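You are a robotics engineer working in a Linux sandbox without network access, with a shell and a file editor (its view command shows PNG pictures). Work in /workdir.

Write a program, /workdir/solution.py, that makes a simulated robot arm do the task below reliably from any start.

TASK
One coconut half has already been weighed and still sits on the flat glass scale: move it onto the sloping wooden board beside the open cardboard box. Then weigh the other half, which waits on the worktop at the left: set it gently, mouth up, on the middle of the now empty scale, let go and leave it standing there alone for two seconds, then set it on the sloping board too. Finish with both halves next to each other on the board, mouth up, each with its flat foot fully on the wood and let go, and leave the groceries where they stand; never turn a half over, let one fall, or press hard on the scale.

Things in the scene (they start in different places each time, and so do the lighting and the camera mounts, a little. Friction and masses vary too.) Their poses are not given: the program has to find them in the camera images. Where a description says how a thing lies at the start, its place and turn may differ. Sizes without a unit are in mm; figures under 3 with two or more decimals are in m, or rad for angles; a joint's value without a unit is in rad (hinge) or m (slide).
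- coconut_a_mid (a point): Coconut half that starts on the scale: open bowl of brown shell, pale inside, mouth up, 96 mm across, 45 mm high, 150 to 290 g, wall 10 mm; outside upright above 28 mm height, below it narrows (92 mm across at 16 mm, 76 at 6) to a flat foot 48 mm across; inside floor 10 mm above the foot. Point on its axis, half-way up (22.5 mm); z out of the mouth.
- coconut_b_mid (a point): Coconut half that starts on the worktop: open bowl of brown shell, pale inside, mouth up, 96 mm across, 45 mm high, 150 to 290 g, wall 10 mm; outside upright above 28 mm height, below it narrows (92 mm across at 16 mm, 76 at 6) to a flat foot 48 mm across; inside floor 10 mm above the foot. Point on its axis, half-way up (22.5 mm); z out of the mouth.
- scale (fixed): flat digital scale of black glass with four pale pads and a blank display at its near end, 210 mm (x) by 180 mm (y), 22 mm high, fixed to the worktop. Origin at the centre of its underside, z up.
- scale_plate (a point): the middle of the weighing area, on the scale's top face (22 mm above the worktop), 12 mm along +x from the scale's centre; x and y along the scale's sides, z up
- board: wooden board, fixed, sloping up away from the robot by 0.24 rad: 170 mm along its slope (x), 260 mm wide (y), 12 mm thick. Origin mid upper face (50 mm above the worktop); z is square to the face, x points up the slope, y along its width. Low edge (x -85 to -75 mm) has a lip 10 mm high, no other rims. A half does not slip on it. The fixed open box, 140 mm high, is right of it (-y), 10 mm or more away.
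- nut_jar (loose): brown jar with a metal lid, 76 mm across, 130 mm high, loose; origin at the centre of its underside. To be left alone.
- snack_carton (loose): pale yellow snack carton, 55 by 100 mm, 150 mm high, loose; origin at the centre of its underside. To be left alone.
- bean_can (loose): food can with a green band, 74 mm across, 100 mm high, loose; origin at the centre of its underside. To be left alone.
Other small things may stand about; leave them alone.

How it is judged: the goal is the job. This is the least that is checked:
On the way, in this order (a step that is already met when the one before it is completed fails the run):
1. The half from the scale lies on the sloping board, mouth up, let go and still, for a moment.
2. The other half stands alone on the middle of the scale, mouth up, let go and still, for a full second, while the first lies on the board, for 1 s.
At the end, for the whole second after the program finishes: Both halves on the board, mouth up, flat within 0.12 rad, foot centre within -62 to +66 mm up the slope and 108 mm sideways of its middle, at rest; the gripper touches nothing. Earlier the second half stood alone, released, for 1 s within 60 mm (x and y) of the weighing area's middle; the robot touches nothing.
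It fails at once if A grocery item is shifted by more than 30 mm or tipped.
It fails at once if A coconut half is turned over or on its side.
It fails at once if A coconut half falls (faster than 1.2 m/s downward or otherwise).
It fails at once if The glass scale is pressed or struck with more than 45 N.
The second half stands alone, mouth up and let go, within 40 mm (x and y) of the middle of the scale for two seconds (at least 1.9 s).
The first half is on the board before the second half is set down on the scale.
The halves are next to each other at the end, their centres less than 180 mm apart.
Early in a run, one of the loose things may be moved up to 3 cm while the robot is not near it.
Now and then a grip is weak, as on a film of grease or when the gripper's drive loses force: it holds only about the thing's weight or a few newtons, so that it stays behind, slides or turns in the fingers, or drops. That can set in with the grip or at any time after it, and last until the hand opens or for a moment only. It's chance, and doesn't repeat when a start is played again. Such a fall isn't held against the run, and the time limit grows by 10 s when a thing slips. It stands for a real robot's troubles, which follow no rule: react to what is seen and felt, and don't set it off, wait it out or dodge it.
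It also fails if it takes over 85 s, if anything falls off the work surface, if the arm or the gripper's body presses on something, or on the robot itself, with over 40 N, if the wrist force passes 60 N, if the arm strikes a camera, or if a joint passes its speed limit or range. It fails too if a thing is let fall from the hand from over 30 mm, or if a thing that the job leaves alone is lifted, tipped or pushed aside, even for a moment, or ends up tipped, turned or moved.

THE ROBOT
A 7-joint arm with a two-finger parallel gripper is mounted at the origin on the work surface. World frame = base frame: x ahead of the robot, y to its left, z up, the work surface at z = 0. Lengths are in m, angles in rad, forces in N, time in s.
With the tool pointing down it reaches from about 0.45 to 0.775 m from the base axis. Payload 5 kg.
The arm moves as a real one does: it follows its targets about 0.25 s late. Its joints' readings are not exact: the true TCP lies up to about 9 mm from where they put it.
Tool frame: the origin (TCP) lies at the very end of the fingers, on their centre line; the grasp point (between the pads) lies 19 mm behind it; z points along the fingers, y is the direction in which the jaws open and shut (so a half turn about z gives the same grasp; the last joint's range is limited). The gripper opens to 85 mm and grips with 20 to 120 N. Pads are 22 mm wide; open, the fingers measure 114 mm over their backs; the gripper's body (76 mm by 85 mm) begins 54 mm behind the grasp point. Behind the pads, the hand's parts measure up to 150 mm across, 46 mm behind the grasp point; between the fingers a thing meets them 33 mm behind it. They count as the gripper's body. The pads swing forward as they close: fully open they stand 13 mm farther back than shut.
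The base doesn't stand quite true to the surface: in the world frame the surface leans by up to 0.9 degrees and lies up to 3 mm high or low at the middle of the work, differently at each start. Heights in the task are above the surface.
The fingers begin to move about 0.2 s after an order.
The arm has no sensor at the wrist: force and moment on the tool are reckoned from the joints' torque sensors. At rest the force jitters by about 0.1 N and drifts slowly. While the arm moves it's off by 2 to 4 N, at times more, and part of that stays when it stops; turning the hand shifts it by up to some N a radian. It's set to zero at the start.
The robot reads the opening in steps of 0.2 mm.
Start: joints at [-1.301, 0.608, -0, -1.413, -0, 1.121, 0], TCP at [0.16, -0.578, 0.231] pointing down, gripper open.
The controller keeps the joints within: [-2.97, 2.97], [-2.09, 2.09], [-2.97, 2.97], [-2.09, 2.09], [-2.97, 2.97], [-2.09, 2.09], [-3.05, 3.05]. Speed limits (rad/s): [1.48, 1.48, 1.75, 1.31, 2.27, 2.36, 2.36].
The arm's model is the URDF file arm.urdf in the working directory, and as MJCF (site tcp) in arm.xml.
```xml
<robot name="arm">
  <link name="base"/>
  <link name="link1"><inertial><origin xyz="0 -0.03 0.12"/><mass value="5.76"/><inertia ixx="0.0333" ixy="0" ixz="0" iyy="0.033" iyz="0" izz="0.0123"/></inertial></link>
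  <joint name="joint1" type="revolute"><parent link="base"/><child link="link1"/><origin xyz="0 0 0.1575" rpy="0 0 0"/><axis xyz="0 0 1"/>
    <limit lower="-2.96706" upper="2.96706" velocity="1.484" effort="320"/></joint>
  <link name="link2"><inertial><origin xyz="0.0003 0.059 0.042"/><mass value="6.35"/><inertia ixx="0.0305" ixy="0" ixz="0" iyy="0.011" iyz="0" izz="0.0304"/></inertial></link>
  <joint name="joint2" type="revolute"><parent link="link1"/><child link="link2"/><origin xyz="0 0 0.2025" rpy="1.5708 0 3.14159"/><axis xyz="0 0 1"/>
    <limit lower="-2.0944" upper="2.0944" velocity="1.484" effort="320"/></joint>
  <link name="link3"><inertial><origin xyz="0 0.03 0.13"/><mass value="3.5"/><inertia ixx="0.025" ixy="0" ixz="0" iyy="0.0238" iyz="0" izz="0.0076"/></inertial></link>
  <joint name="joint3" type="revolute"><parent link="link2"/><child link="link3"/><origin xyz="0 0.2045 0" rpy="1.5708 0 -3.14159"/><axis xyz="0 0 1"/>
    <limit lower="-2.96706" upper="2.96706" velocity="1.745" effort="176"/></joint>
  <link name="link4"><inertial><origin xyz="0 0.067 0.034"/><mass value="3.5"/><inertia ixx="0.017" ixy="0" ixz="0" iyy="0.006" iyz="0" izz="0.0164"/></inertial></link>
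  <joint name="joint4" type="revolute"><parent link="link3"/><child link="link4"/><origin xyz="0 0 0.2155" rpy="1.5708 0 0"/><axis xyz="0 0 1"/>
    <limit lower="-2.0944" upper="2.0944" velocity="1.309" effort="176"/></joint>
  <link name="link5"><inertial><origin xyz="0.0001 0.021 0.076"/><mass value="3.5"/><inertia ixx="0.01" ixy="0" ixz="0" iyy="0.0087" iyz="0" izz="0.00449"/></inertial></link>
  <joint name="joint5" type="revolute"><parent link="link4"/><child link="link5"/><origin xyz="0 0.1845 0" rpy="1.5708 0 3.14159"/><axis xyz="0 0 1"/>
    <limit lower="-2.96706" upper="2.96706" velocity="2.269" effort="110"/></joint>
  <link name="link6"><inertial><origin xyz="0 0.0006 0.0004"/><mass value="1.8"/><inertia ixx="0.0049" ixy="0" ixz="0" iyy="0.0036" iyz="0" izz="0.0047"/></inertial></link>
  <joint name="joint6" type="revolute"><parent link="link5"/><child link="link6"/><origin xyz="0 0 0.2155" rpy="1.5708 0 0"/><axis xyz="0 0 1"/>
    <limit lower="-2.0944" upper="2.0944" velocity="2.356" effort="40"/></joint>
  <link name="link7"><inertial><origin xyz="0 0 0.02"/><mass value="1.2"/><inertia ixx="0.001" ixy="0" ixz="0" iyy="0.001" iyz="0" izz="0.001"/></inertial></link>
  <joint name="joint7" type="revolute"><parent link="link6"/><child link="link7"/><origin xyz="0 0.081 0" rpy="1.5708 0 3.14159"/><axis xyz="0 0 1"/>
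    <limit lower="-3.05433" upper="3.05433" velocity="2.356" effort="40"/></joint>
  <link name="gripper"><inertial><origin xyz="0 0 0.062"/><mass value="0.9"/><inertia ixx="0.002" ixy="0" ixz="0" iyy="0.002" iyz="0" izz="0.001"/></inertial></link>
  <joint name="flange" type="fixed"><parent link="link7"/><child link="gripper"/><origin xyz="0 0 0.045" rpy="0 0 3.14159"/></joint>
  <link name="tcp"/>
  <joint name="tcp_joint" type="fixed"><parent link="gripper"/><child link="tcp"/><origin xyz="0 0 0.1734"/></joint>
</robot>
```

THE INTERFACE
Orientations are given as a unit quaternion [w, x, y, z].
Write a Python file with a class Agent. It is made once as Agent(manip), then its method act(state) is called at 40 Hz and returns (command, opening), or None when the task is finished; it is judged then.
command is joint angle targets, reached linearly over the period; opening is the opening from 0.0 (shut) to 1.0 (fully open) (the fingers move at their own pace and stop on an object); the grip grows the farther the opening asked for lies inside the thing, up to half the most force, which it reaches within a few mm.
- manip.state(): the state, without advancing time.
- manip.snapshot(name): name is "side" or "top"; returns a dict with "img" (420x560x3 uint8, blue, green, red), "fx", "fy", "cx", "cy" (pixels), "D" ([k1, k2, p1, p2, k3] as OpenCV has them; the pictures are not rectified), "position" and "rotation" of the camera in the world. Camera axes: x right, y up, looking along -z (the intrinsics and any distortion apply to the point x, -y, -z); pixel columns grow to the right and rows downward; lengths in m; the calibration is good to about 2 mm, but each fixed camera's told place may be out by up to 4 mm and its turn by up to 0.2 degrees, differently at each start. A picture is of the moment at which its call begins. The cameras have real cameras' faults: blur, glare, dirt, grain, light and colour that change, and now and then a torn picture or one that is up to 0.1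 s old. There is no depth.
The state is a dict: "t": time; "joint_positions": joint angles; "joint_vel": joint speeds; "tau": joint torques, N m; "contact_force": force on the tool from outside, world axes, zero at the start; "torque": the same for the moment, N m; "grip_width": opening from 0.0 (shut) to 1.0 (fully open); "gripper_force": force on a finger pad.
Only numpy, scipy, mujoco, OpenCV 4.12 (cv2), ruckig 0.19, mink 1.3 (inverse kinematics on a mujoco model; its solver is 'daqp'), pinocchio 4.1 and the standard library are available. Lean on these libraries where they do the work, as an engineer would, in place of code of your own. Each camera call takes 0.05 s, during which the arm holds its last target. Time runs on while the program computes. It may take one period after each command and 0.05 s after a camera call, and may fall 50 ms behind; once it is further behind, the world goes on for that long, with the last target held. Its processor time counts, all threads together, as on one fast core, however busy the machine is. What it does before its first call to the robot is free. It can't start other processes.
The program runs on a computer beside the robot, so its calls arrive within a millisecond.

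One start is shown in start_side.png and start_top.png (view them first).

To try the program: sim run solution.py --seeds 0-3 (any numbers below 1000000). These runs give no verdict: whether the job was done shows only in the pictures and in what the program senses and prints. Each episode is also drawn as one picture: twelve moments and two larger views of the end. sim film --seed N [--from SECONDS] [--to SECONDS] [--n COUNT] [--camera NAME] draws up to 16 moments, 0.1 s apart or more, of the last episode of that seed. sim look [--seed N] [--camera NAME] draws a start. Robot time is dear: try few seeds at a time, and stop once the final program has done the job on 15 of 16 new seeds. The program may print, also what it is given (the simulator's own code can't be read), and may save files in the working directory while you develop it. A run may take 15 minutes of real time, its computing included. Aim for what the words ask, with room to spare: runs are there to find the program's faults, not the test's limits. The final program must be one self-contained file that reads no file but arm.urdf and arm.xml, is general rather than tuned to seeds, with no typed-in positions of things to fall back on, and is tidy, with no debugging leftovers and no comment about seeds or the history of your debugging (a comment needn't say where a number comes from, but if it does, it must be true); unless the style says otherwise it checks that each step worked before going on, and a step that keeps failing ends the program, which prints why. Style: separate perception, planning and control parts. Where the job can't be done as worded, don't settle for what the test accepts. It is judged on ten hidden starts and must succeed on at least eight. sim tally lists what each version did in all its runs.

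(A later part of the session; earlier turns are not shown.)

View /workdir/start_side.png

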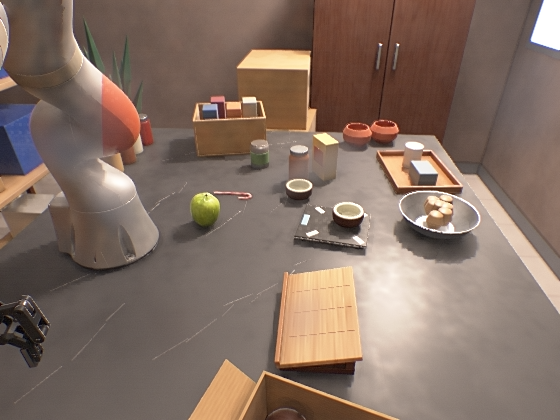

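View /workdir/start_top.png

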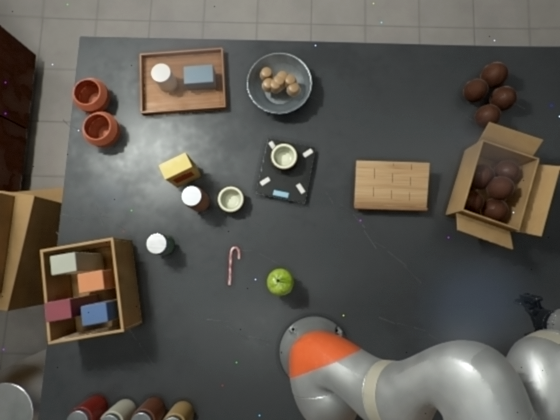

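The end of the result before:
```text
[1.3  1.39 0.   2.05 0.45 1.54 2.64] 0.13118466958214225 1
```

```bash
cd /workdir; cat solution.py | sed -n 1,470p
```

```bash
cd /workdir; cat solution.py | sed -n '471,$p'; awk 'length>120' solution.py
```

```text
"""Move one coconut half from the scale to the board, weigh the other, and set it beside the first.

A half is wider than the gripper opens, so it is pinched by its wall: one finger inside, one outside.
The cameras give places on the worktop; heights are felt, with slow touches.

Parts: scene model, perception, planning, control, and the job that ties them together.
Units are m, rad, N and s.
"""
import os
from collections import deque
from dataclasses import dataclass, field

import cv2
import mink
import mujoco
import numpy as np
import ruckig
from scipy.interpolate import CubicSpline
from scipy.ndimage import gaussian_filter1d, maximum_filter
from scipy.optimize import least_squares, minimize
from scipy.spatial import cKDTree
from scipy.spatial.transform import Rotation

cv2.setNumThreads(1)


class Setback(Exception):
    """A step went wrong in a way that another try may mend."""


class GiveUp(Exception):
    """The job cannot go on."""


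# ======================================================================================
# Scene model
# ======================================================================================

UP = np.array([0.0, 0.0, 1.0])

HALF_RADIUS, HALF_HEIGHT, HALF_FLOOR, FOOT_RADIUS = 0.048, 0.045, 0.010, 0.024
HALF_PROFILE = ((0.024, 0.0), (0.038, 0.006), (0.046, 0.016), (0.048, 0.028))  # radius, height
SCALE_HALF_SIZE, SCALE_HEIGHT, PLATE_OFFSET = (0.105, 0.090), 0.022, 0.012
BOARD_HALF_SIZE, BOARD_HEIGHT, BOARD_SLOPE, LIP_SIZE = (0.085, 0.130), 0.050, 0.24, 0.010
BOX_HEIGHT, BOX_GAP = 0.140, 0.010
JAR_RADIUS, JAR_HEIGHT, CAN_HEIGHT = 0.038, 0.130, 0.100
CARTON_RADIUS, CARTON_HEIGHT = 0.057, 0.150


def unit(v):
    return v / np.linalg.norm(v, axis=-1, keepdims=True)


def angle_between(a, b):
    return float(np.arccos(np.clip(a @ b, -1.0, 1.0)))


def circle(count):
    """Unit vectors, evenly spread round the plane."""
    angles = np.arange(count) * 2 * np.pi / count
    return np.stack([np.cos(angles), np.sin(angles)], -1)


def plane_axes(normal):
    """The world's x and y, laid into the plane square to `normal`: shape (..., 2, 3)."""
    x = unit(np.cross([0.0, 1.0, 0.0], normal))
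    return np.stack([x, np.cross(normal, x)], -2)


def tipped(normal, tilt):
    """`normal` tipped by the angles `tilt` (..., 2) towards its plane's x and y."""
    size = np.linalg.norm(tilt, axis=-1, keepdims=True)
    return np.cos(size) * normal + np.sinc(size / np.pi) * (tilt @ plane_axes(normal))


@dataclass
class Slab:
    """A solid with a rectangular, maybe sloping, top face centred at `origin`."""
    origin: np.ndarray
    yaw: float
    half_size: tuple
    slope: float = 0.0

    def __post_init__(self):
        self.axes = Rotation.from_euler("ZY", [self.yaw, -self.slope]).as_matrix().T
        self.normal = self.axes[2]

    def point(self, local):
        return self.origin + np.asarray(local) @ self.axes[:2]

    def local(self, points):
        """Face coordinates of the spots straight above or below `points`."""
        return (points[..., :2] - self.origin[:2]) @ np.linalg.inv(self.axes[:2, :2])

    def gap(self, points):
        """Level distance from `points` to the outline, negative inside it."""
        beyond = np.abs(self.local(points)) - self.half_size
        return np.linalg.norm(np.maximum(beyond, 0), axis=-1) + np.minimum(beyond.max(-1), 0)

    def top(self, points):
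        along = np.clip(self.local(points)[..., 0], -self.half_size[0], self.half_size[0])
        return self.origin[2] + along * np.sin(self.slope)


@dataclass
class Post:
    """An upright cylinder."""
    centre: np.ndarray
    radius: float
    height: float

    def gap(self, points):
        return np.linalg.norm(points[..., :2] - self.centre[:2], axis=-1) - self.radius

    def top(self, points):
        return np.full(points.shape[:-1], self.height)


class Clutter:
    """Spots on the worktop that something unknown, and taken to be low, lies on."""
    height = 0.03

    def __init__(self, spots):
        self.spots = cKDTree(spots[:, :2])

    def gap(self, points):
        return np.minimum(self.spots.query(points[..., :2], distance_upper_bound=0.1)[0], 0.1)

    def top(self, points):
        return np.full(points.shape[:-1], self.height)


def clearance(points, obstacle):
    """How near the points come to an obstacle, sideways or from above."""
    return np.maximum(obstacle.gap(points), points[:, 2] - obstacle.top(points)).min()


@dataclass
class Half:
    """A coconut half: its foot's centre, the axis out of its mouth, and what it stands flat on."""
    foot: np.ndarray
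    axis: np.ndarray
    support: Slab = None

    @property
    def mouth(self):
        return self.foot + HALF_HEIGHT * self.axis

    @property
    def shell(self):
        """Points on its outside."""
        spokes = circle(24) @ plane_axes(self.axis)
        return np.vstack([self.foot + radius * spokes + height * self.axis for radius, height in HALF_PROFILE])


@dataclass
class Scene:
    scale: Slab
    board: Slab
    halves: dict = field(default_factory=dict)
    bystanders: list = field(default_factory=list)
    worktop: Slab = field(default_factory=lambda: Slab(np.zeros(3), 0.0, (2.0, 2.0)))

    def resting_at(self, point):
        """A half standing flat on whatever is under `point`."""
        support = next(s for s in (self.board, self.scale, self.worktop) if s.gap(point) < 0)
        return Half(np.append(point[:2], support.top(point)), support.normal, support)

    def obstacles(self, but):
        """Everything to keep clear of while handling the half named `but`."""
        board, (length, width) = self.board, BOARD_HALF_SIZE
        lip = Slab(board.point([LIP_SIZE / 2 - length, 0]) + LIP_SIZE * board.normal,
                   board.yaw, (LIP_SIZE / 2, width))
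        # The box is taken to be as near to the board as it can be.
        box = Slab(np.append(board.point([0, -width - BOX_GAP - 0.15])[:2], BOX_HEIGHT),
                   board.yaw, (0.25, 0.15))
        others = [Post(half.mouth, HALF_RADIUS, half.mouth[2] + HALF_RADIUS * np.hypot(*half.axis[:2]))
                  for name, half in self.halves.items() if name != but]
        return [self.worktop, self.scale, board, lip, box, *others, *self.bystanders]

    def is_free(self, half, name, margin):
        """Whether a standing half has its whole foot on its support and touches nothing else."""
        return half.support.gap(half.foot) < -FOOT_RADIUS - margin and all(
            clearance(half.shell, obstacle) > margin for obstacle in self.obstacles(name)
            if obstacle is not half.support and obstacle is not self.worktop)


# ======================================================================================
# Perception
# ======================================================================================

RIM_EDGE = 0.047           # radius at which the pale rim gives way to the shell
CELL = 0.004               # of the search grids
SEARCH_REACH = (0.33, 0.88)  # from the base axis: a margin round what the arm can reach

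# The scale's marks about the middle of the weighing area, as measured in the pictures:
# centre and long direction of the four pads and the display.
SCALE_MARKS = [(0.066 * np.array(c), unit(np.array(c, float))) for c in ((1, 1), (1, -1), (-1, 1), (-1, -1))]
SCALE_MARKS.append((np.array([-0.101, 0.0]), np.array([0.0, 1.0])))


class View:
    """The median of a few pictures from one camera (rid of grain and tears), and its geometry."""

    def __init__(self, shots, shift):
        first = shots[0]
        self.image = np.sort([shot["img"] for shot in shots], 0)[len(shots) // 2].astype(np.float32)
        self.blue, self.green, self.red = cv2.split(self.image)
        self.position = first["position"] + shift
        self.axes = Rotation.from_quat(np.roll(first["rotation"], -1)).as_matrix() * [1, -1, -1]
        self.focal = np.array([first["fx"], first["fy"]])
        self.centre = np.array([first["cx"], first["cy"]])
        self.distortion = first["D"]

    def project(self, points):
        """Pixels of world points. (cv2.projectPoints is too slow here: it also builds Jacobians.)"""
        local = (points - self.position) @ self.axes
        x, y = local[..., 0] / local[..., 2], local[..., 1] / local[..., 2]
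        k1, k2, p1, p2, k3 = self.distortion
        r2 = x * x + y * y
        radial = 1 + r2 * (k1 + r2 * (k2 + r2 * k3))
        bent = np.stack([x * radial + 2 * p1 * x * y + p2 * (r2 + 2 * x * x),
                         y * radial + 2 * p2 * x * y + p1 * (r2 + 2 * y * y)], -1)
        return bent * self.focal + self.centre

    def sample(self, channel, points):
        """Values of an image `channel` where the world `points` appear."""
        pixels = self.project(points).astype(np.float32)
        values = cv2.remap(channel, pixels.reshape(-1, *pixels.shape[-2:]), None, cv2.INTER_LINEAR,
                           borderMode=cv2.BORDER_REPLICATE)
        return values.reshape(points.shape[:-1])

    def sees(self, points):
        pixels = self.project(points)
        return np.all((pixels >= 0) & (pixels <= np.array(self.blue.shape[::-1]) - 1), -1)

    def slide(self, point, height):
        """Where the line of sight through `point` is at `height`."""
        share = (np.asarray(height)[..., None] - self.position[2]) / (point[2] - self.position[2])
        return self.position + share * (point - self.position)


def contrast(bright, dark):
    """How much brighter the first values are than the second: -1 to 1, whatever the exposure."""
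    headroom = 255 - np.minimum(bright, dark)
    return np.tanh((bright - dark) / (0.12 * np.minimum(np.maximum(bright, dark), 2 * headroom) + 6.0))


def level_grid(low, high, height):
    x, y = np.meshgrid(np.arange(low[0], high[0], CELL), np.arange(low[1], high[1], CELL), indexing="ij")
    return np.stack([x, y, np.full_like(x, height)], -1)


def work_grid(height):
    """A level grid over all that lies ahead of the robot, and which of its cells are in reach."""
    grid = level_grid((0.15, -0.72), (1.0, 0.72), height)
    reach = np.linalg.norm(grid[..., :2], axis=-1)
    return grid, (reach > SEARCH_REACH[0]) & (reach < SEARCH_REACH[1]) & (grid[..., 0] > 0.25)


def shifted(plan, offset):
    """A map on a level grid, read `offset` away from each cell."""
    move = np.array([[1, 0, offset[1] / CELL], [0, 1, offset[0] / CELL]])
    return cv2.warpAffine(plan, move, plan.shape[::-1], flags=cv2.INTER_LINEAR | cv2.WARP_INVERSE_MAP,
                          borderMode=cv2.BORDER_REPLICATE)


def peaks(scores, grid, least, count):
    """The grid points of the best few local maxima."""
    found = (scores == maximum_filter(scores, 13)) & (scores > least)
    return grid[found][np.argsort(-scores[found])[:count]]


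def disc_map(plan, inner, outer):
    """For each cell, how much brighter a ring round it is than a wider one."""
    return np.mean([contrast(shifted(plan, inner * d), shifted(plan, outer * d)) for d in circle(20)], 0)


def rim_scores(view, mouths, axes):
    """How well a pale rim shows at each of the given poses. Blue sets it off from shell and wood."""
    spokes = circle(24) @ plane_axes(axes)
    pale, near, far = (view.sample(view.blue, mouths[..., None, :] + r * spokes) for r in (0.042, 0.050, 0.054))
    seen = view.sees(mouths[..., None, :] + 0.054 * spokes)
    return (contrast(pale, np.minimum(near, far)) * seen).sum(-1) / np.maximum(seen.sum(-1), 14)


def rim_edges(view, mouth, axis):
    """The rim's outer edge near a guess: spokes, edge pixels, their outward normals and weights."""
    spokes = circle(48)
    radii = np.arange(0.036, 0.0585, 0.00075)
    rays = spokes @ plane_axes(axis)
    values = view.sample(view.blue, mouth + radii[:, None] * rays[:, None])
    fall = -gaussian_filter1d(values, 2.0, axis=1, order=1, mode="nearest")
    best = 3 + fall[:, 3:-3].argmax(1)
    strength = np.maximum(fall[np.arange(len(spokes)), best], 0) * view.sees(mouth + radii[-1] * rays)
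    outline = view.project(mouth + RIM_EDGE * rays)
    normals = unit(np.roll(outline, -1, 0) - np.roll(outline, 1, 0))[:, ::-1] * [1, -1]
    normals *= np.sign(np.sum(normals * (outline - outline.mean(0)), -1, keepdims=True))
    weights = np.minimum(strength / (0.6 * np.percentile(strength, 80) + 1e-6), 1.0)
    return spokes, view.project(mouth + radii[best, None] * rays), normals, weights


def fit_rim(views, mouth, axis, free):
    """Fit the rim to its edges in `views`. `free`: how far x, y, z and the two tilts may stray."""
    free = np.asarray(free)

    def pose(p):
        return mouth + p[:3] * free[:3], tipped(axis, p[3:5] * free[3:])

    def residuals(p, edges):
        centre, normal = pose(p)
        axes = plane_axes(normal)
        errors = [weights * (np.sum((view.project(centre + RIM_EDGE * spokes @ axes) - pixels) * normals, -1)
                             + 0.4 * bloom) / 0.3
                  for view, bloom, (spokes, pixels, normals, weights) in zip(views, p[5:], edges)]
        return np.concatenate([*errors, p])

    p = np.zeros(5 + len(views))
    for _ in range(2):
        edges = [rim_edges(view, *pose(p)) for view in views]
        p = least_squares(residuals, p, args=(edges,), loss="cauchy", max_nfev=10, ftol=1e-3).x
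    return pose(p)


def fit_standing_rim(view, mouth, axis, span):
    """Mouth and score of a half of known height and tilt, within `span` of a guess, from one view."""
    steps = np.arange(-span, span + 1e-6, 0.003)
    mouths = mouth + np.stack(np.meshgrid(steps, steps), -1).reshape(-1, 2) @ plane_axes(axis)
    scores = rim_scores(view, mouths, axis)
    return fit_rim([view], mouths[scores.argmax()], axis, (0.01, 0.01, 0, 0, 0))[0], scores.max()


def rim_candidates(top, count):
    """Places in the top view that look like a rim, at a middling height."""
    grid, in_reach = work_grid(0.065)
    return peaks(disc_map(top.sample(top.blue, grid), 0.042, 0.053) * in_reach, grid, 0.25, count)


def find_starting_halves(top, side):
    """The two places where both cameras see a level rim. Lids are smaller and stand higher."""
    ranked = []
    for candidate in rim_candidates(top, 8):
        mouth, top_score = fit_standing_rim(top, candidate, UP, 0.003)
        mouths = top.slide(mouth, np.arange(0.024, 0.090, 0.002))
        mouths = mouths + np.arange(-0.015, 0.016, 0.003)[:, None, None] * side.axes[:, 0]
        side_score = rim_scores(side, mouths, UP).max()
        if side_score > 0.45:
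            ranked.append((top_score + 2 * side_score, mouth))
    if len(ranked) < 2:
        raise Setback("cannot see both coconut halves")
    return [mouth for _, mouth in sorted(ranked, key=lambda item: -item[0])[:2]]


def find_scale(views, near):
    """Score and pose of the best match for the scale's pads and display round the point `near`."""
    grid = level_grid(near[:2] - 0.22, near[:2] + 0.22, SCALE_HEIGHT)
    marks = 0
    for view in views:
        plan = view.sample(view.green, grid)
        ground = cv2.morphologyEx(plan, cv2.MORPH_OPEN, cv2.getStructuringElement(cv2.MORPH_ELLIPSE, (9, 9)))
        pale = cv2.GaussianBlur(np.tanh((plan - ground) / (0.3 * plan + 10)), None, 0.8)
        rim = np.linalg.norm(grid[..., :2] - view.slide(near, SCALE_HEIGHT)[:2], axis=-1) < 0.054
        marks = marks + np.where(rim, 0.3, pale).astype(np.float32) / len(views)
    allowed = np.linalg.norm(grid[..., :2] - near[:2], axis=-1) < 0.11
    best = (-1.0, None, None)
    for yaw in np.arange(-0.8, 0.81, 0.04):
        turn = Rotation.from_euler("z", yaw).as_matrix()[:2, :2]
        scores = allowed * np.mean([shifted(marks, turn @ (centre + step * along))
                                    for centre, along in SCALE_MARKS for step in (-0.011, 0, 0.011)], 0)
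        if scores.max() > best[0]:
            best = (scores.max(), grid.reshape(-1, 3)[scores.argmax()], yaw)
    score, plate, yaw = best
    return score, Slab(plate - PLATE_OFFSET * np.array([np.cos(yaw), np.sin(yaw), 0]), yaw, SCALE_HALF_SIZE)


def find_board(top):
    """The board: a rectangle of its size, redder and brighter than what is round it."""
    length, width = BOARD_HALF_SIZE
    run = np.linspace(-0.85, 0.85, 8)[:, None]
    sides = np.array([[1.0, 0], [-1, 0], [0, 1], [0, -1]])
    outline = np.array([(side + run * side[::-1]) * (length, width) for side in sides])
    outward = np.broadcast_to(sides[:, None], outline.shape)

    def board_at(p):
        return Slab(np.array([p[0], p[1], BOARD_HEIGHT]), p[2], BOARD_HALF_SIZE, BOARD_SLOPE)

    def edge_score(p, band):
        board = board_at(p)
        inside, outside = (top.sample(top.red, board.point(outline + b * outward)) for b in (-band, band))
        return np.tanh((inside - outside) / (0.4 * np.maximum(inside, outside) + 6)).mean()

    grid, in_reach = work_grid(BOARD_HEIGHT)
    red = top.sample(top.red, grid)
    warm = cv2.GaussianBlur(contrast(red, top.sample(top.blue, grid)), None, 1.0)
    wood = warm + cv2.GaussianBlur(red, None, 1.0) / np.percentile(red, 95)
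    guesses = []
    for yaw in np.arange(-0.6, 0.61, 0.1):
        turn = Rotation.from_euler("z", yaw).as_matrix()[:2, :2]
        kernel = np.zeros((91, 91), np.float32)
        for grow, weight in ((0.016, -1.0), (0.0, 0.0), (-0.006, 1.0)):
            corners = (np.array([[1, 1], [1, -1], [-1, -1], [-1, 1]]) * (length + grow, width + grow)) @ turn.T
            cv2.fillConvexPoly(kernel, np.rint(corners[:, ::-1] / CELL + 45).astype(np.int32), weight)
        kernel = np.where(kernel > 0, 1 / np.sum(kernel > 0), kernel / np.sum(kernel < 0)).astype(np.float32)
        scores = cv2.filter2D(wood, -1, kernel) * in_reach
        guesses += [np.append(point[:2], yaw) for point in peaks(scores, grid, 0.0, 3)]
    if not guesses:
        raise Setback("cannot see the board")
    p = max(guesses, key=lambda guess: edge_score(guess, 0.012))
    for band in (0.008, 0.004):
        simplex = p + np.vstack([np.zeros(3), np.diag([band, band, 5 * band])])
        p = minimize(lambda p: -edge_score(p, band), p, method="Nelder-Mead",
                     options={"initial_simplex": simplex, "xatol": 3e-4, "fatol": 1e-3}).x
    if edge_score(p, 0.008) < 0.2:
        raise Setback("cannot see the board")
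    return board_at(p)


def find_groceries(top, scene):
    """Posts round the jar and the can (found by their lids) and the yellow carton, left of the scale."""
    def region(height):
        grid, allowed = work_grid(height)
        allowed &= (grid[..., 1] > scene.scale.origin[1]) & (scene.scale.gap(grid) > 0.02)
        for half in scene.halves.values():
            allowed &= np.linalg.norm(grid - top.slide(half.mouth, height), axis=-1) > 0.06
        return grid, allowed

    grid, allowed = region((JAR_HEIGHT + CAN_HEIGHT) / 2)
    lids = disc_map(top.sample(top.blue, grid), 0.030, 0.043) * allowed
    posts = [Post(point, JAR_RADIUS + 0.004, JAR_HEIGHT) for point in peaks(lids, grid, 0.5, 4)]

    grid, allowed = region(CARTON_HEIGHT)
    blue, green, red = (top.sample(channel, grid) for channel in (top.blue, top.green, top.red))
    yellow = cv2.GaussianBlur((np.minimum(green, red) - blue - np.abs(red - green)) * green / 255, None, 4.0)
    yellow = (yellow - np.median(yellow)) * allowed
    return posts + [Post(point, CARTON_RADIUS, CARTON_HEIGHT) for point in peaks(yellow, grid, 0.0, 1)]


def find_clutter(top, scene):
    """Whatever else stands out brightly from the worktop."""
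    grid, _ = work_grid(0.01)
    plan = np.dstack([top.sample(channel, grid) for channel in (top.green, top.red, top.red)]).astype(np.uint8)
    ground = cv2.medianBlur(plan, 45).astype(np.float32)
    found = ((plan - ground) / (ground + 40)).max(-1) > 0.2
    found &= (scene.scale.gap(grid) > 0.015) & (scene.board.gap(grid) > 0.03)
    for half in scene.halves.values():
        found &= np.linalg.norm(grid - top.slide(half.mouth, 0.01), axis=-1) > HALF_RADIUS + 0.016
    _, labels, stats, _ = cv2.connectedComponentsWithStats(found.astype(np.uint8))
    return Clutter(grid[found & (stats[labels, cv2.CC_STAT_AREA] > 15)])


def standing_half(top, scene, rim):
    """The half that stands flat with its mouth where the top view shows the point `rim`."""
    half = scene.resting_at(rim)
    for _ in range(3):
        half = scene.resting_at(top.slide(rim, half.mouth[2]) - HALF_HEIGHT * half.axis)
    return half


def agreement(top_score, side_score):
    """One score for a rim from the two cameras' scores, weighted towards the worse."""
    return (2 * min(top_score, side_score) + top_score + side_score) / 4


def match_leaning_half(top, side, standing):
    """Score and pose of a half of any tilt whose rim the top view shows where `standing` has it."""
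    tilts = np.vstack([np.zeros((1, 2)), *(size * circle(12) for size in (0.15, 0.3, 0.45, 0.6))])
    mouths = top.slide(standing.mouth, standing.mouth[2] + np.arange(-0.024, 0.033, 0.004))[:, None, None]
    mouths = mouths + np.array([-0.004, 0, 0.004])[:, None, None] * side.axes[:, 0]
    mouths, axes = np.broadcast_arrays(mouths, tipped(standing.axis, tilts))
    scores = rim_scores(side, mouths, axes) - 0.1 * np.linalg.norm(tilts, axis=-1)
```

```text
    best = np.unravel_index(scores.argmax(), scores.shape)
    mouth, axis = fit_rim([top, side], mouths[best], axes[best], (0.01, 0.01, 0.01, 0.2, 0.2))
    score = agreement(*(rim_scores(view, mouth[None], axis)[0] for view in (top, side)))
    return score, Half(mouth - HALF_HEIGHT * axis, axis)


def match_half(top, side, candidate, scene, name):
    """Score and pose of the half `name` at a rim `candidate` of the top view."""
    half = standing_half(top, scene, candidate)
    mouth, top_score = fit_standing_rim(top, half.mouth, half.axis, 0.006)
    half = standing_half(top, scene, mouth)
    if not side.sees(half.mouth):
        return top_score, half
    score = agreement(top_score, fit_standing_rim(side, half.mouth, half.axis, 0.018)[1])
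    if scene.is_free(half, name, 0.012):   # with nothing to lean on, it stands flat
        return score, half
    leaning_score, leaning = match_leaning_half(top, side, half)
    differs = angle_between(leaning.axis, half.axis) > 0.13 or abs(leaning.foot[2] - half.foot[2]) > 0.016
    return (leaning_score, leaning) if differs and leaning_score > score + 0.02 else (score, half)


class Eyes:
    """Keeps the scene up to date. The top camera sets the frame; the side one is aligned to it."""

    def __init__(self, manip):
        self.manip = manip
        self.side_shift = np.zeros(3)
        self.side_bias = {}   # per half: what is left between the two cameras where it stands
        self.positions = {}

    def view(self, name):
        view = View([self.manip.snapshot(name) for _ in range(3)], self.side_shift * (name == "side"))
        self.positions[name] = view.position
        return view

    def survey(self):
        """Find everything. Half "A" is the one on the scale."""
        self.side_shift = np.zeros(3)
        top, side = self.view("top"), self.view("side")
        mouths = find_starting_halves(top, side)
        scales = [find_scale((top, side), mouth) for mouth in mouths]
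        first = int(scales[1][0] > scales[0][0])
        if scales[first][0] < 0.45:
            raise Setback("cannot see the scale under either half")
        scene = Scene(scales[first][1], find_board(top))
        gaps = {}
        for name, mouth, support in (("A", mouths[first], scene.scale), ("B", mouths[1 - first], scene.worktop)):
            mouth = top.slide(mouth, support.origin[2] + HALF_HEIGHT)
            scene.halves[name] = Half(mouth - HALF_HEIGHT * UP, UP, support)
            gaps[name] = mouth - fit_standing_rim(side, mouth, UP, 0.024)[0]
        self.side_shift = (gaps["A"] + gaps["B"]) / 2
        self.side_bias = {name: gap - self.side_shift for name, gap in gaps.items()}
        scene.bystanders = [*find_groceries(top, scene), find_clutter(top, scene)]
        return scene

    def refresh_from_top(self, scene, name):
        """Catch up with a standing half and the groceries, which may have been moved a little."""
        top, half = self.view("top"), scene.halves[name]
        mouth, score = fit_standing_rim(top, half.mouth, half.axis, 0.036)
        if score > 0.6:
            half.foot = mouth - HALF_HEIGHT * half.axis
        scene.bystanders = [*find_groceries(top, scene), find_clutter(top, scene)]

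    def has_moved(self, scene, name):
        """Whether the side camera, which sees under the hand, finds a half away from its place."""
        half = scene.halves[name]
        expected = half.mouth - self.side_bias[name]
        mouth, score = fit_standing_rim(self.view("side"), expected, half.axis, 0.036)
        return score > 0.7 and np.linalg.norm(mouth - expected) > 0.007

    def locate(self, scene, name, least_score):
        """Find a half with both cameras, starting from where it was last known."""
        top, side = self.view("top"), self.view("side")

        def distance(candidate, half):
            return np.linalg.norm(top.slide(candidate, half.mouth[2]) - half.mouth)

        last = scene.halves[name]
        candidates = [fit_standing_rim(top, last.mouth, last.axis, 0.03)[0],
                      *[c for c in rim_candidates(top, 40) if distance(c, last) < 0.25][:5]]
        score, half = 0.0, None
        for candidate in candidates:
            if score < 0.85 and all(distance(candidate, other) > HALF_RADIUS
                                    for other in scene.halves.values() if other is not last):
                score, half = max((score, half), match_half(top, side, candidate, scene, name),
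                                  key=lambda match: match[0])
        if score < least_score:
            raise Setback(f"cannot see half {name} mouth up")
        self.side_bias[name] = half.mouth - fit_standing_rim(side, half.mouth, half.axis, 0.018)[0]
        scene.halves[name] = half


# ======================================================================================
# Planning
# ======================================================================================

MAX_OPENING = 0.085
PICK_OPENING, RELEASE_OPENING = 0.070, 0.046
PINCH_RADIUS = 0.0422      # from the half's axis to the middle between the shut pads
PINCH_HEIGHT = 0.027       # of the fingertips above the foot: the pads cover the upright wall
HOVER_HEIGHT = 0.045       # above the half's mouth, so that the side camera sees under the fingers
TRAVEL_HEIGHT = 0.22       # of the empty hand: clear of the groceries and the box
CARRY_CLEARANCE = 0.025    # under a carried half: low, so that a slip does no harm
HALF_SPACING = 0.120       # between the halves' centres on the board
SHOULDER = np.array([0.0, 0.0, 0.36])
WRIST_TO_TCP, WRIST_REACH = 0.2994, (0.424, 0.808)
JOINT_SPEEDS = np.array([1.48, 1.48, 1.75, 1.31, 2.27, 2.36, 2.36])


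@dataclass
class Pose:
    position: np.ndarray
    rotation: np.ndarray

    def moved(self, offset):
        return Pose(self.position + offset, self.rotation)

    def at_height(self, height):
        return Pose(np.append(self.position[:2], height), self.rotation)

    @property
    def back(self):
        """The direction from the fingertips to the wrist."""
        return -self.rotation[:, 2]


@dataclass
class Grasp:
    """A hold on a half's wall. `side` is +1 if the tool's y points out of the half, else -1."""
    pose: Pose
    side: int

    @property
    def outward(self):
        return self.side * self.pose.rotation[:, 1]

    @property
    def foot_in_tool(self):
        return np.array([0.0, -self.side * PINCH_RADIUS, PINCH_HEIGHT])

    def half_at(self, pose):
        return Half(pose.position + pose.rotation @ self.foot_in_tool, pose.back)


class Kinematics:
    def __init__(self):
        path = os.path.join(os.path.dirname(os.path.abspath(__file__)), "arm.xml")
        self.model = mujoco.MjModel.from_xml_path(path if os.path.exists(path) else "arm.xml")
        self.data = mujoco.MjData(self.model)
        self.configuration = mink.Configuration(self.model)
        self.task = mink.FrameTask("tcp", "site", position_cost=1.0, orientation_cost=0.5)
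        self.elbow_up = mink.PostureTask(self.model, cost=[0, 0, 0.05, 0, 0, 0, 0])
        self.elbow_up.set_target(np.zeros(7))
        self.limits = [mink.ConfigurationLimit(self.model, min_distance_from_limits=0.02)]

    def pose(self, joints):
        self.data.qpos[:] = joints
        mujoco.mj_kinematics(self.model, self.data)
        return Pose(self.data.site_xpos[0].copy(), self.data.site_xmat[0].reshape(3, 3).copy())

    def solve(self, pose, joints):
        """Joint angles for `pose`, near `joints`."""
        self.configuration.update(joints)
        self.task.set_target(mink.SE3.from_rotation_and_translation(mink.SO3.from_matrix(pose.rotation),
                                                                    pose.position))
        for _ in range(30):
            step = mink.solve_ik(self.configuration, [self.task, self.elbow_up], 1.0, "daqp", 1e-6,
                                 limits=self.limits)
            self.configuration.integrate_inplace(step, 1.0)
            if np.abs(step).max() < 1e-3:
                break
        if np.linalg.norm(self.task.compute_error(self.configuration)) > 0.004:
            raise Setback("a pose is out of the arm's reach")
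        return self.configuration.q.copy()


def in_reach(pose):
    distance = np.linalg.norm(pose.position + WRIST_TO_TCP * pose.back - SHOULDER)
    return WRIST_REACH[0] < distance < WRIST_REACH[1]


def wrist_turn(pose):
    """About what the last joint's angle is at `pose`."""
    x, y = pose.position[:2]
    jaws = pose.rotation[:, 1]
    return float(np.arctan2(-(x * jaws[0] + y * jaws[1]), y * jaws[0] - x * jaws[1]))


def tip_setback(opening):
    """How far the fingertips stand behind the TCP: they swing on links, 13 mm back when fully open."""
    return 0.013 * (opening / MAX_OPENING) ** 2.25


def hand_points(pose, opening):
    """Points on the outside of the fingers, their links, the gripper's body and the wrist."""
    finger = opening / 2 + 0.0145
    layers = ((0.011, finger, 0.0), (0.014, finger, 0.03), (0.020, 0.075, 0.06),
              (0.038, 0.043, 0.073), (0.045, 0.045, 0.15))
    local = [(i * x, j * y, -back) for x, y, back in layers for i in (-1, 0, 1) for j in (-1, -0.5, 0.5, 1)]
    return pose.position + np.array(local) @ pose.rotation.T


def crowding(points, obstacles):
    """A cost that is 1 for each obstacle the points touch and fades with their distance from it."""
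    return sum(np.exp(-clearance(points, o) / (0.028 if isinstance(o, Post) else 0.008)) for o in obstacles)


def grasps_round(half, sides, opening, depth, obstacles, hand):
    """Cost and grasp for each reachable way to hold `half`, coming from the pose `hand`."""
    for outward in circle(24) @ plane_axes(half.axis):
        for side in sides:
            y, z = side * outward, -half.axis
            pose = Pose(half.foot + PINCH_RADIUS * outward + PINCH_HEIGHT * half.axis,
                        np.column_stack([np.cross(y, z), y, z]))
            visited = (pose, pose.moved(0.04 * pose.back), pose.at_height(TRAVEL_HEIGHT))
            if abs(wrist_turn(pose)) > 2.4 or not all(map(in_reach, visited)):
                continue
            cost = crowding(hand_points(pose.moved(-depth * half.axis), opening), obstacles)
            cost += 0.03 * abs(wrist_turn(pose) - wrist_turn(hand)) + 0.02 * abs(wrist_turn(pose))
            yield cost, Grasp(pose, side)


def cheapest(options, what):
    cost, grasp = min(options, key=lambda option: option[0], default=(np.inf, None))
    if cost > 3.0:
        raise GiveUp(f"there is no free and reachable way to {what}")
    return grasp


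def plan_pick(scene, name, hand):
    half = scene.halves[name]
    depth = PINCH_HEIGHT - HALF_FLOOR if half.support else 0.0
    options = grasps_round(half, (1, -1), PICK_OPENING, depth, scene.obstacles(name), hand)
    # A hand on the half's right would hide it from the side camera.
    return cheapest(((cost + 0.1 * max(0.0, -grasp.outward[1]), grasp) for cost, grasp in options),
                    f"grip half {name}")


def board_spots(scene, name):
    """Cost and board coordinates of places for a half: A on the box's side, B next to A."""
    if name == "A":
        across = [(0.0, -0.055)]
    else:
        first = scene.board.local(scene.halves["A"].foot)[1]
        across = [(0.0, first + way * HALF_SPACING) for way in (1, -1) if abs(first + way * HALF_SPACING) < 0.095]
    return [(cost + extra, (along, y)) for cost, y in across for extra, along in ((0.0, 0.016), (0.3, 0.036))]


def plan_place(scene, name, support, grasp):
    """The grasp as it will be when the half stands on the scale's middle or on its spot on the board."""
    spots = board_spots(scene, name) if support is scene.board else [(0.0, (PLATE_OFFSET, 0.0))]
    obstacles = scene.obstacles(name)
    # Where the arm cannot lean as far as the board, the half is set down a little short of flat.
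    leans = ((0.0, support.normal), (1.0, unit(support.normal + 0.8 * UP)))
    return cheapest(((spot_cost + lean_cost + cost, option)
                     for spot_cost, spot in spots for lean_cost, axis in leans
                     for cost, option in grasps_round(Half(support.point(spot), axis), (grasp.side,),
                                                      RELEASE_OPENING, 0.0, obstacles, grasp.pose)),
                    f"set half {name} down")


def plan_refuge(scene, name, grasp, hand):
    """The hand's pose for setting a slipping half down on the nearest free, flat spot."""
    here = grasp.half_at(hand).foot
    obstacles = scene.obstacles(name)
    for radius in np.arange(0.0, 0.16, 0.02):
        for direction in circle(12 if radius else 1):
            half = scene.resting_at(here + np.append(radius * direction, 0))
            lean = Rotation.align_vectors(half.axis, hand.back)[0].as_matrix()
            pose = Pose(half.foot - lean @ hand.rotation @ grasp.foot_in_tool, lean @ hand.rotation)
            if (in_reach(pose) and scene.is_free(half, name, 0.008)
                    and crowding(hand_points(pose, RELEASE_OPENING), obstacles) < 1.0):
                return pose
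    return hand.moved((scene.resting_at(here).foot[2] - here[2]) * UP)


def upright(heading):
    return Rotation.from_euler("z", heading).as_matrix() * [1, -1, -1]


def to_polar(pose):
    """Radius, bearing, height, wrist turn and lean: straight lines in these arc round the base."""
    x, y, z = pose.position
    bearing, turn = np.arctan2(y, x), wrist_turn(pose)
    lean = Rotation.from_matrix(pose.rotation @ upright(bearing - turn).T).as_rotvec()
    return np.array([np.hypot(x, y), bearing, z, turn, *lean])


def from_polar(polar):
    radius, bearing, z, turn = polar[:4]
    return Pose(np.array([radius * np.cos(bearing), radius * np.sin(bearing), z]),
                Rotation.from_rotvec(polar[4:]).as_matrix() @ upright(bearing - turn))


def route(waypoints, rounding=0.012, spacing=0.012):
    """Evenly spaced poses through the waypoints, with rounded corners."""
    polars = np.array([to_polar(pose) for pose in waypoints])
    lengths = np.linalg.norm(np.diff(polars, axis=0) * [1, 0.55, 1, 0.1, 0.3, 0.3, 0.3], axis=1)
    along = np.append(0, np.cumsum(lengths + 1e-6))
    count = int(along[-1] / spacing) + 3
    samples = np.column_stack([np.interp(np.linspace(0, along[-1], count), along, c) for c in polars.T])
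    padded = np.pad(samples, ((count, count), (0, 0)), "reflect", reflect_type="odd")
    return [from_polar(polar) for polar in gaussian_filter1d(padded, rounding / spacing, axis=0)[count:-count]]


def travel_route(start, end):
    """The empty hand's way: up, across above everything, and down."""
    if np.linalg.norm((end.position - start.position)[:2]) < 0.03:
        return route([start, end])
    return route([start, start.at_height(max(start.position[2], TRAVEL_HEIGHT)),
                  end.at_height(max(end.position[2], TRAVEL_HEIGHT)), end], rounding=0.02)


def carry_route(grasp, start, end, obstacles):
    """The way of a held half from the hand's pose `start` to `end`, following the ground at a small height."""
< truncated lines 316-349 >
...====================
# Control
# ======================================================================================

PERIOD = 1 / 40
PROBE_SPEED = 0.006        # the arm is stiff and late: a bare finger's touch peaks at about 3 N per mm/s
SET_DOWN_SPEED = 0.012     # a half gives in the fingers, which softens its touch
TOUCH_FORCE, BUMP_FORCE = 4.5, 12.0
HELD_GAP = (0.006, 0.015)  # between the pads, with the 10 mm wall squarely in them
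FIRM_GRIP = 30.0           # half of what the shut fingers give


class Arm:
    """Motions as generators: each step leaves the next command in `joints` and `opening`.

    Poses are in the cameras' frame; `offset` is what the joint readings differ from it by.
    """

    def __init__(self):
        self.kinematics = Kinematics()
        self.offset = np.zeros(3)
        self.state = self.joints = None
        self.opening = MAX_OPENING
        self.pad_forces = deque(maxlen=3)

    def update(self, state):
        self.state = state
        self.pad_forces.append(state["gripper_force"])
        if self.joints is None:
            self.joints = np.array(state["joint_positions"])

    @property
    def time(self):
        return self.state["t"]

    @property
    def gap(self):
        return self.state["grip_width"] * MAX_OPENING

    @property
    def empty(self):
        return self.gap < HELD_GAP[0]

    @property
    def grips_firmly(self):
        return HELD_GAP[0] < self.gap < HELD_GAP[1] and max(self.pad_forces) > FIRM_GRIP

    def check_grip(self):
        if not self.grips_firmly:
            raise Setback(f"the grip is not sound ({self.gap * 1000:.1f} mm, {self.pad_forces[-1]:.0f} N)")

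    @property
    def target(self):
        return self.kinematics.pose(self.joints).moved(-self.offset)

    @property
    def pose(self):
        return self.kinematics.pose(self.state["joint_positions"]).moved(-self.offset)

    def aim(self, pose):
        self.joints = self.kinematics.solve(pose.moved(self.offset), self.joints)

    def wait(self, seconds, watch=None):
        end = self.time + seconds
        while self.time < end:
            yield
            if watch:
                watch()

    def settle(self, within=0.002, watch=None):
        """Wait for the arm to catch up with its target."""
        end = self.time + 1.5
        while self.time < end and np.linalg.norm(self.pose.position - self.target.position) > within:
            yield from self.wait(PERIOD / 2, watch)

    def follow(self, poses, speed, watch=None):
        """Run along `poses` from rest to rest. Stops on a bump, or when `watch` raises."""
        joints = [self.joints]
        for pose in poses[1:]:
            joints.append(self.kinematics.solve(pose.moved(self.offset), joints[-1]))
        path = CubicSpline(np.linspace(0, 1, len(joints)), joints)
        stride = np.linalg.norm(np.diff([pose.position for pose in poses], axis=0), axis=1).max()
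        rate = min(speed / (stride * (len(poses) - 1) + 1e-4),
                   np.min(0.65 * JOINT_SPEEDS / (np.abs(path(path.x, 1)).max(0) + 1e-4)))
        timing, trajectory = ruckig.InputParameter(1), ruckig.Trajectory(1)
        timing.current_position, timing.target_position = [0.0], [1.0]
        timing.max_velocity, timing.max_acceleration, timing.max_jerk = [rate], [4 * rate], [40 * rate]
        ruckig.Ruckig(1).calculate(timing, trajectory)
        limit = np.linalg.norm(self.state["contact_force"]) + BUMP_FORCE
        for t in np.arange(PERIOD, trajectory.duration + PERIOD, PERIOD):
            self.joints = path(trajectory.at_time(min(t, trajectory.duration))[0][0])
            yield
            if np.linalg.norm(self.state["contact_force"]) > limit:
                self.aim(self.pose.moved(0.005 * UP))
                raise Setback("the hand bumped into something")
            if watch:
                watch()

    def move_to(self, pose, speed, watch=None):
        yield from self.follow(route([self.target, pose]), speed, watch)

    def touch_down(self, depth, speed, felt, recoil=0.0):
        """Go down by up to `depth`, until the tool is pushed or `felt()`. Returns that pose, or None."""
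        goal = self.target
        pushes = deque(maxlen=20)
        for _ in range(int(depth / speed / PERIOD)):
            goal = goal.moved(-speed * PERIOD * UP)
            self.aim(goal)
            yield
            pushes.append(self.state["contact_force"][2])
            if felt() or pushes[-1] - np.median(pushes) > TOUCH_FORCE:
                contact = goal.at_height(self.pose.position[2])
                self.aim(contact.moved(recoil * UP))
                yield from self.wait(0.15)
                return contact
        return None

    def ease_grip(self):
        """Let the grip fade and the pads just part, so that what they hold settles without a jolt."""
        for opening in np.linspace(self.gap, self.gap + 0.005, 16):
            self.opening = opening
            yield
        yield from self.wait(0.25)

    def set_fingers(self, opening):
        """Open or shut the fingers and wait until they have stopped."""
        self.opening = opening
        yield from self.wait(0.3)
        gaps, end = deque(maxlen=5), self.time + 1.5
        while self.time < end and (len(gaps) < gaps.maxlen or np.ptp(gaps) > 0.0003):
            gaps.append(self.gap)
            yield


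# ======================================================================================
# The job
# ======================================================================================

TRAVEL_SPEED, CARRY_SPEED, APPROACH_SPEED = 0.5, 0.2, 0.12
TRIES = 4
WEIGHING_TIME = 2.5
FIRST_DOUBT, LATER_DOUBT = 0.014, 0.011   # how far off a height may be, before and after the first touch


class Job:
    def __init__(self, manip):
        self.arm, self.eyes = Arm(), Eyes(manip)
        self.scene = None
        self.touches = []   # (half as it stood, the arm's height offset felt in it)
        self.released_at = 0.0

    def say(self, message):
        print(f"{self.arm.time:5.1f} s: {message}")

    def run(self):
        yield from self.survey()
        scene = self.scene
        yield from self.deliver("A", scene.board)
        self.eyes.refresh_from_top(scene, "B")
        yield from self.deliver("B", scene.scale)
        yield from self.arm.wait(self.released_at + WEIGHING_TIME - self.arm.time)
        yield from self.deliver("B", scene.board)
        yield from self.inspect("A")
        for name in "AB":
            if not self.in_place(name, scene.board):
                yield from self.deliver(name, scene.board)
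        self.say("done: both halves stand on the board")

    def survey(self):
        for _ in range(TRIES):
            try:
                self.scene = self.eyes.survey()
                return
            except Setback as setback:
                self.say(setback)
                yield from self.arm.wait(0.5)
        raise GiveUp("the scene could not be made out")

    def deliver(self, name, support):
        """Move a half to `support` and see that it stands there; try again if it does not."""
        for _ in range(TRIES):
            put = None
            try:
                grasp = yield from self.pick(name)
                put = yield from self.place(name, support, grasp)
            except Setback as setback:
                self.say(f"half {name}: {setback}")
            yield from self.let_go()
            yield from self.inspect(name)
            if put is not None:
                self.learn_offset(put, self.scene.halves[name], support)
            if self.in_place(name, support):
                self.say(f"half {name} stands on the {'scale' if support is self.scene.scale else 'board'}")
                return
        raise GiveUp(f"half {name} was not in its place after {TRIES} tries")

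    def learn_offset(self, put, half, support):
        """Correct the arm by how far from where it was put a half is seen, but not by a slide downhill."""
        error = (put - half.foot)[:2]
        if support.slope:
            error -= unit(support.axes[0, :2]) * (unit(support.axes[0, :2]) @ error)
        if half.support is support and np.linalg.norm(error) < 0.02:
            self.arm.offset[:2] += error * (0.5 if self.arm.offset[:2].any() else 1.0)

    def in_place(self, name, support):
        half = self.scene.halves[name]
        if half.support is not support:
            return False
        x, y = support.local(half.foot)
        if support is self.scene.scale:
            return max(abs(x - PLATE_OFFSET), abs(y)) < 0.025
        beside_first = np.linalg.norm(half.foot - self.scene.halves["A"].foot) < 0.16
        leaves_room = name == "B" or abs(y) > 0.03
        return -0.045 < x < 0.052 and abs(y) < 0.098 and beside_first and leaves_room

    def pick(self, name):
        arm, scene = self.arm, self.scene
        half = scene.halves[name]
        known = [offset for other, offset in self.touches
                 if other.support is half.support and np.linalg.norm(other.foot - half.foot) < 0.12]
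        if known:
            arm.offset[2] = known[-1]
        grasp = plan_pick(scene, name, arm.target)
        arm.opening = PICK_OPENING
        mouth = grasp.pose.moved(0.03 * half.axis)
        yield from arm.follow(travel_route(arm.target, mouth.moved(HOVER_HEIGHT * UP)), TRAVEL_SPEED)
        yield from arm.settle(0.01)
        if self.eyes.has_moved(scene, name):
            raise Setback("it is not where it was")
        if half.support and not known:
            yield from self.feel_floor(half, grasp, mouth)
            yield from arm.move_to(grasp.pose, APPROACH_SPEED)
        else:
            yield from arm.follow(route([arm.target, mouth, grasp.pose]), APPROACH_SPEED)
        yield from arm.settle(0.006)
        yield from arm.set_fingers(0.0)
        arm.check_grip()
        return grasp

    def feel_floor(self, half, grasp, mouth):
        """Touch the bowl's floor with the inner finger, and correct the arm's height by it."""
        arm = self.arm
        doubt = LATER_DOUBT if self.touches else FIRST_DOUBT
        floor = grasp.pose.moved((HALF_FLOOR - PINCH_HEIGHT - tip_setback(PICK_OPENING)) * half.axis)
        yield from arm.follow(route([arm.target, mouth, floor.moved(doubt * UP)]), APPROACH_SPEED)
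        yield from arm.settle()
        contact = yield from arm.touch_down(2 * doubt + 0.006, PROBE_SPEED,
                                            lambda: arm.state["gripper_force"] > 0.3, recoil=0.004)
        if contact is None:
            raise Setback("the finger did not find its floor")
        arm.offset[2] += contact.position[2] - floor.position[2]
        self.touches.append((half, arm.offset[2]))

    def place(self, name, support, grasp):
        """Carry the held half to `support` and set it down. Returns where its foot was put, if surely."""
        arm, scene = self.arm, self.scene
        goal = plan_place(scene, name, support, grasp).pose
        try:
            yield from arm.move_to(arm.target.moved(CARRY_CLEARANCE * UP), APPROACH_SPEED, arm.check_grip)
            yield from self.carry(name, grasp, goal, arm.check_grip)
        except Setback:
            if not arm.empty:
                yield from self.rescue(name, grasp)
            scene.halves[name] = scene.resting_at(grasp.half_at(arm.pose).foot)
            raise
        scene.halves[name] = grasp.half_at(goal)
        sure = yield from self.set_down(grasp)
        return scene.halves[name].foot if sure else None

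    def carry(self, name, grasp, goal, watch):
        """Bring the held half to just above the hand's pose `goal`."""
        arm = self.arm
        poses = carry_route(grasp, arm.target, goal.moved(CARRY_CLEARANCE * UP), self.scene.obstacles(name))
        yield from arm.follow(poses, CARRY_SPEED, watch)
        yield from arm.settle(0.004, watch)

    def set_down(self, grasp):
        """Lower the held half until it stands, and ease the grip. Returns whether all was as expected."""
        arm = self.arm
        foot = grasp.half_at(arm.target).foot
        depth = foot[2] - self.scene.resting_at(foot).foot[2] + FIRST_DOUBT
        contact = yield from arm.touch_down(depth, SET_DOWN_SPEED, lambda: arm.empty)
        sure = contact is not None and arm.grips_firmly
        if not arm.empty:
            yield from arm.ease_grip()
        return sure

    def rescue(self, name, grasp):
        """Set a half that is still in the fingers down nearby, before it falls."""
        arm = self.arm

        def still_held():
            if arm.empty:
                raise Setback("it dropped")

        refuge = plan_refuge(self.scene, name, grasp, arm.target)
        try:
            if np.linalg.norm(arm.pose.position - refuge.position) > CARRY_CLEARANCE:
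                yield from self.carry(name, grasp, refuge, still_held)
            else:
                arm.aim(arm.target.at_height(arm.pose.position[2]))
                yield from arm.wait(0.2, still_held)
        except Setback as setback:
            self.say(f"half {name}: {setback}")
        if not arm.empty:
            yield from self.set_down(grasp)

    def let_go(self):
        """Draw the fingers out of the half, opening them first if they are on its wall."""
        arm = self.arm
        if not arm.empty:
            yield from arm.set_fingers(np.clip(arm.gap + 0.005, RELEASE_OPENING, MAX_OPENING))
        self.released_at = arm.time
        yield from arm.move_to(arm.target.moved(0.035 * arm.target.back), APPROACH_SPEED)

    def inspect(self, name):
        """Take the arm out of the cameras' way and find the half again, clearing more room if need be."""
        arm, scene, cameras = self.arm, self.scene, self.eyes.positions
        for room, least_score in ((0.0, 0.72), (0.08, 0.68), (0.18, 0.55)):
            sights = [(camera, scene.halves[name].mouth + [0, way * room, 0])
                      for camera in cameras.values() for way in (-1, 0, 1)]
            sights += [(cameras["top"], half.mouth) for half in scene.halves.values()]
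            yield from arm.follow(travel_route(arm.target, plan_lookout(arm.kinematics, arm.joints, sights)),
                                  TRAVEL_SPEED)
            yield from arm.settle(0.02)
            try:
                self.eyes.locate(scene, name, least_score)
                return
            except Setback as setback:
                self.say(setback)
        raise GiveUp(f"half {name} is lost")


class Agent:
    def __init__(self, manip):
        self.job = Job(manip)
        self.steps = self.job.run()

    def act(self, state):
        arm = self.job.arm
        arm.update(state)
        try:
            next(self.steps)
        except StopIteration:
            return None
        except (GiveUp, Setback) as problem:
            self.job.say(f"giving up: {problem}")
            return None
        return arm.joints, arm.opening / MAX_OPENING
```

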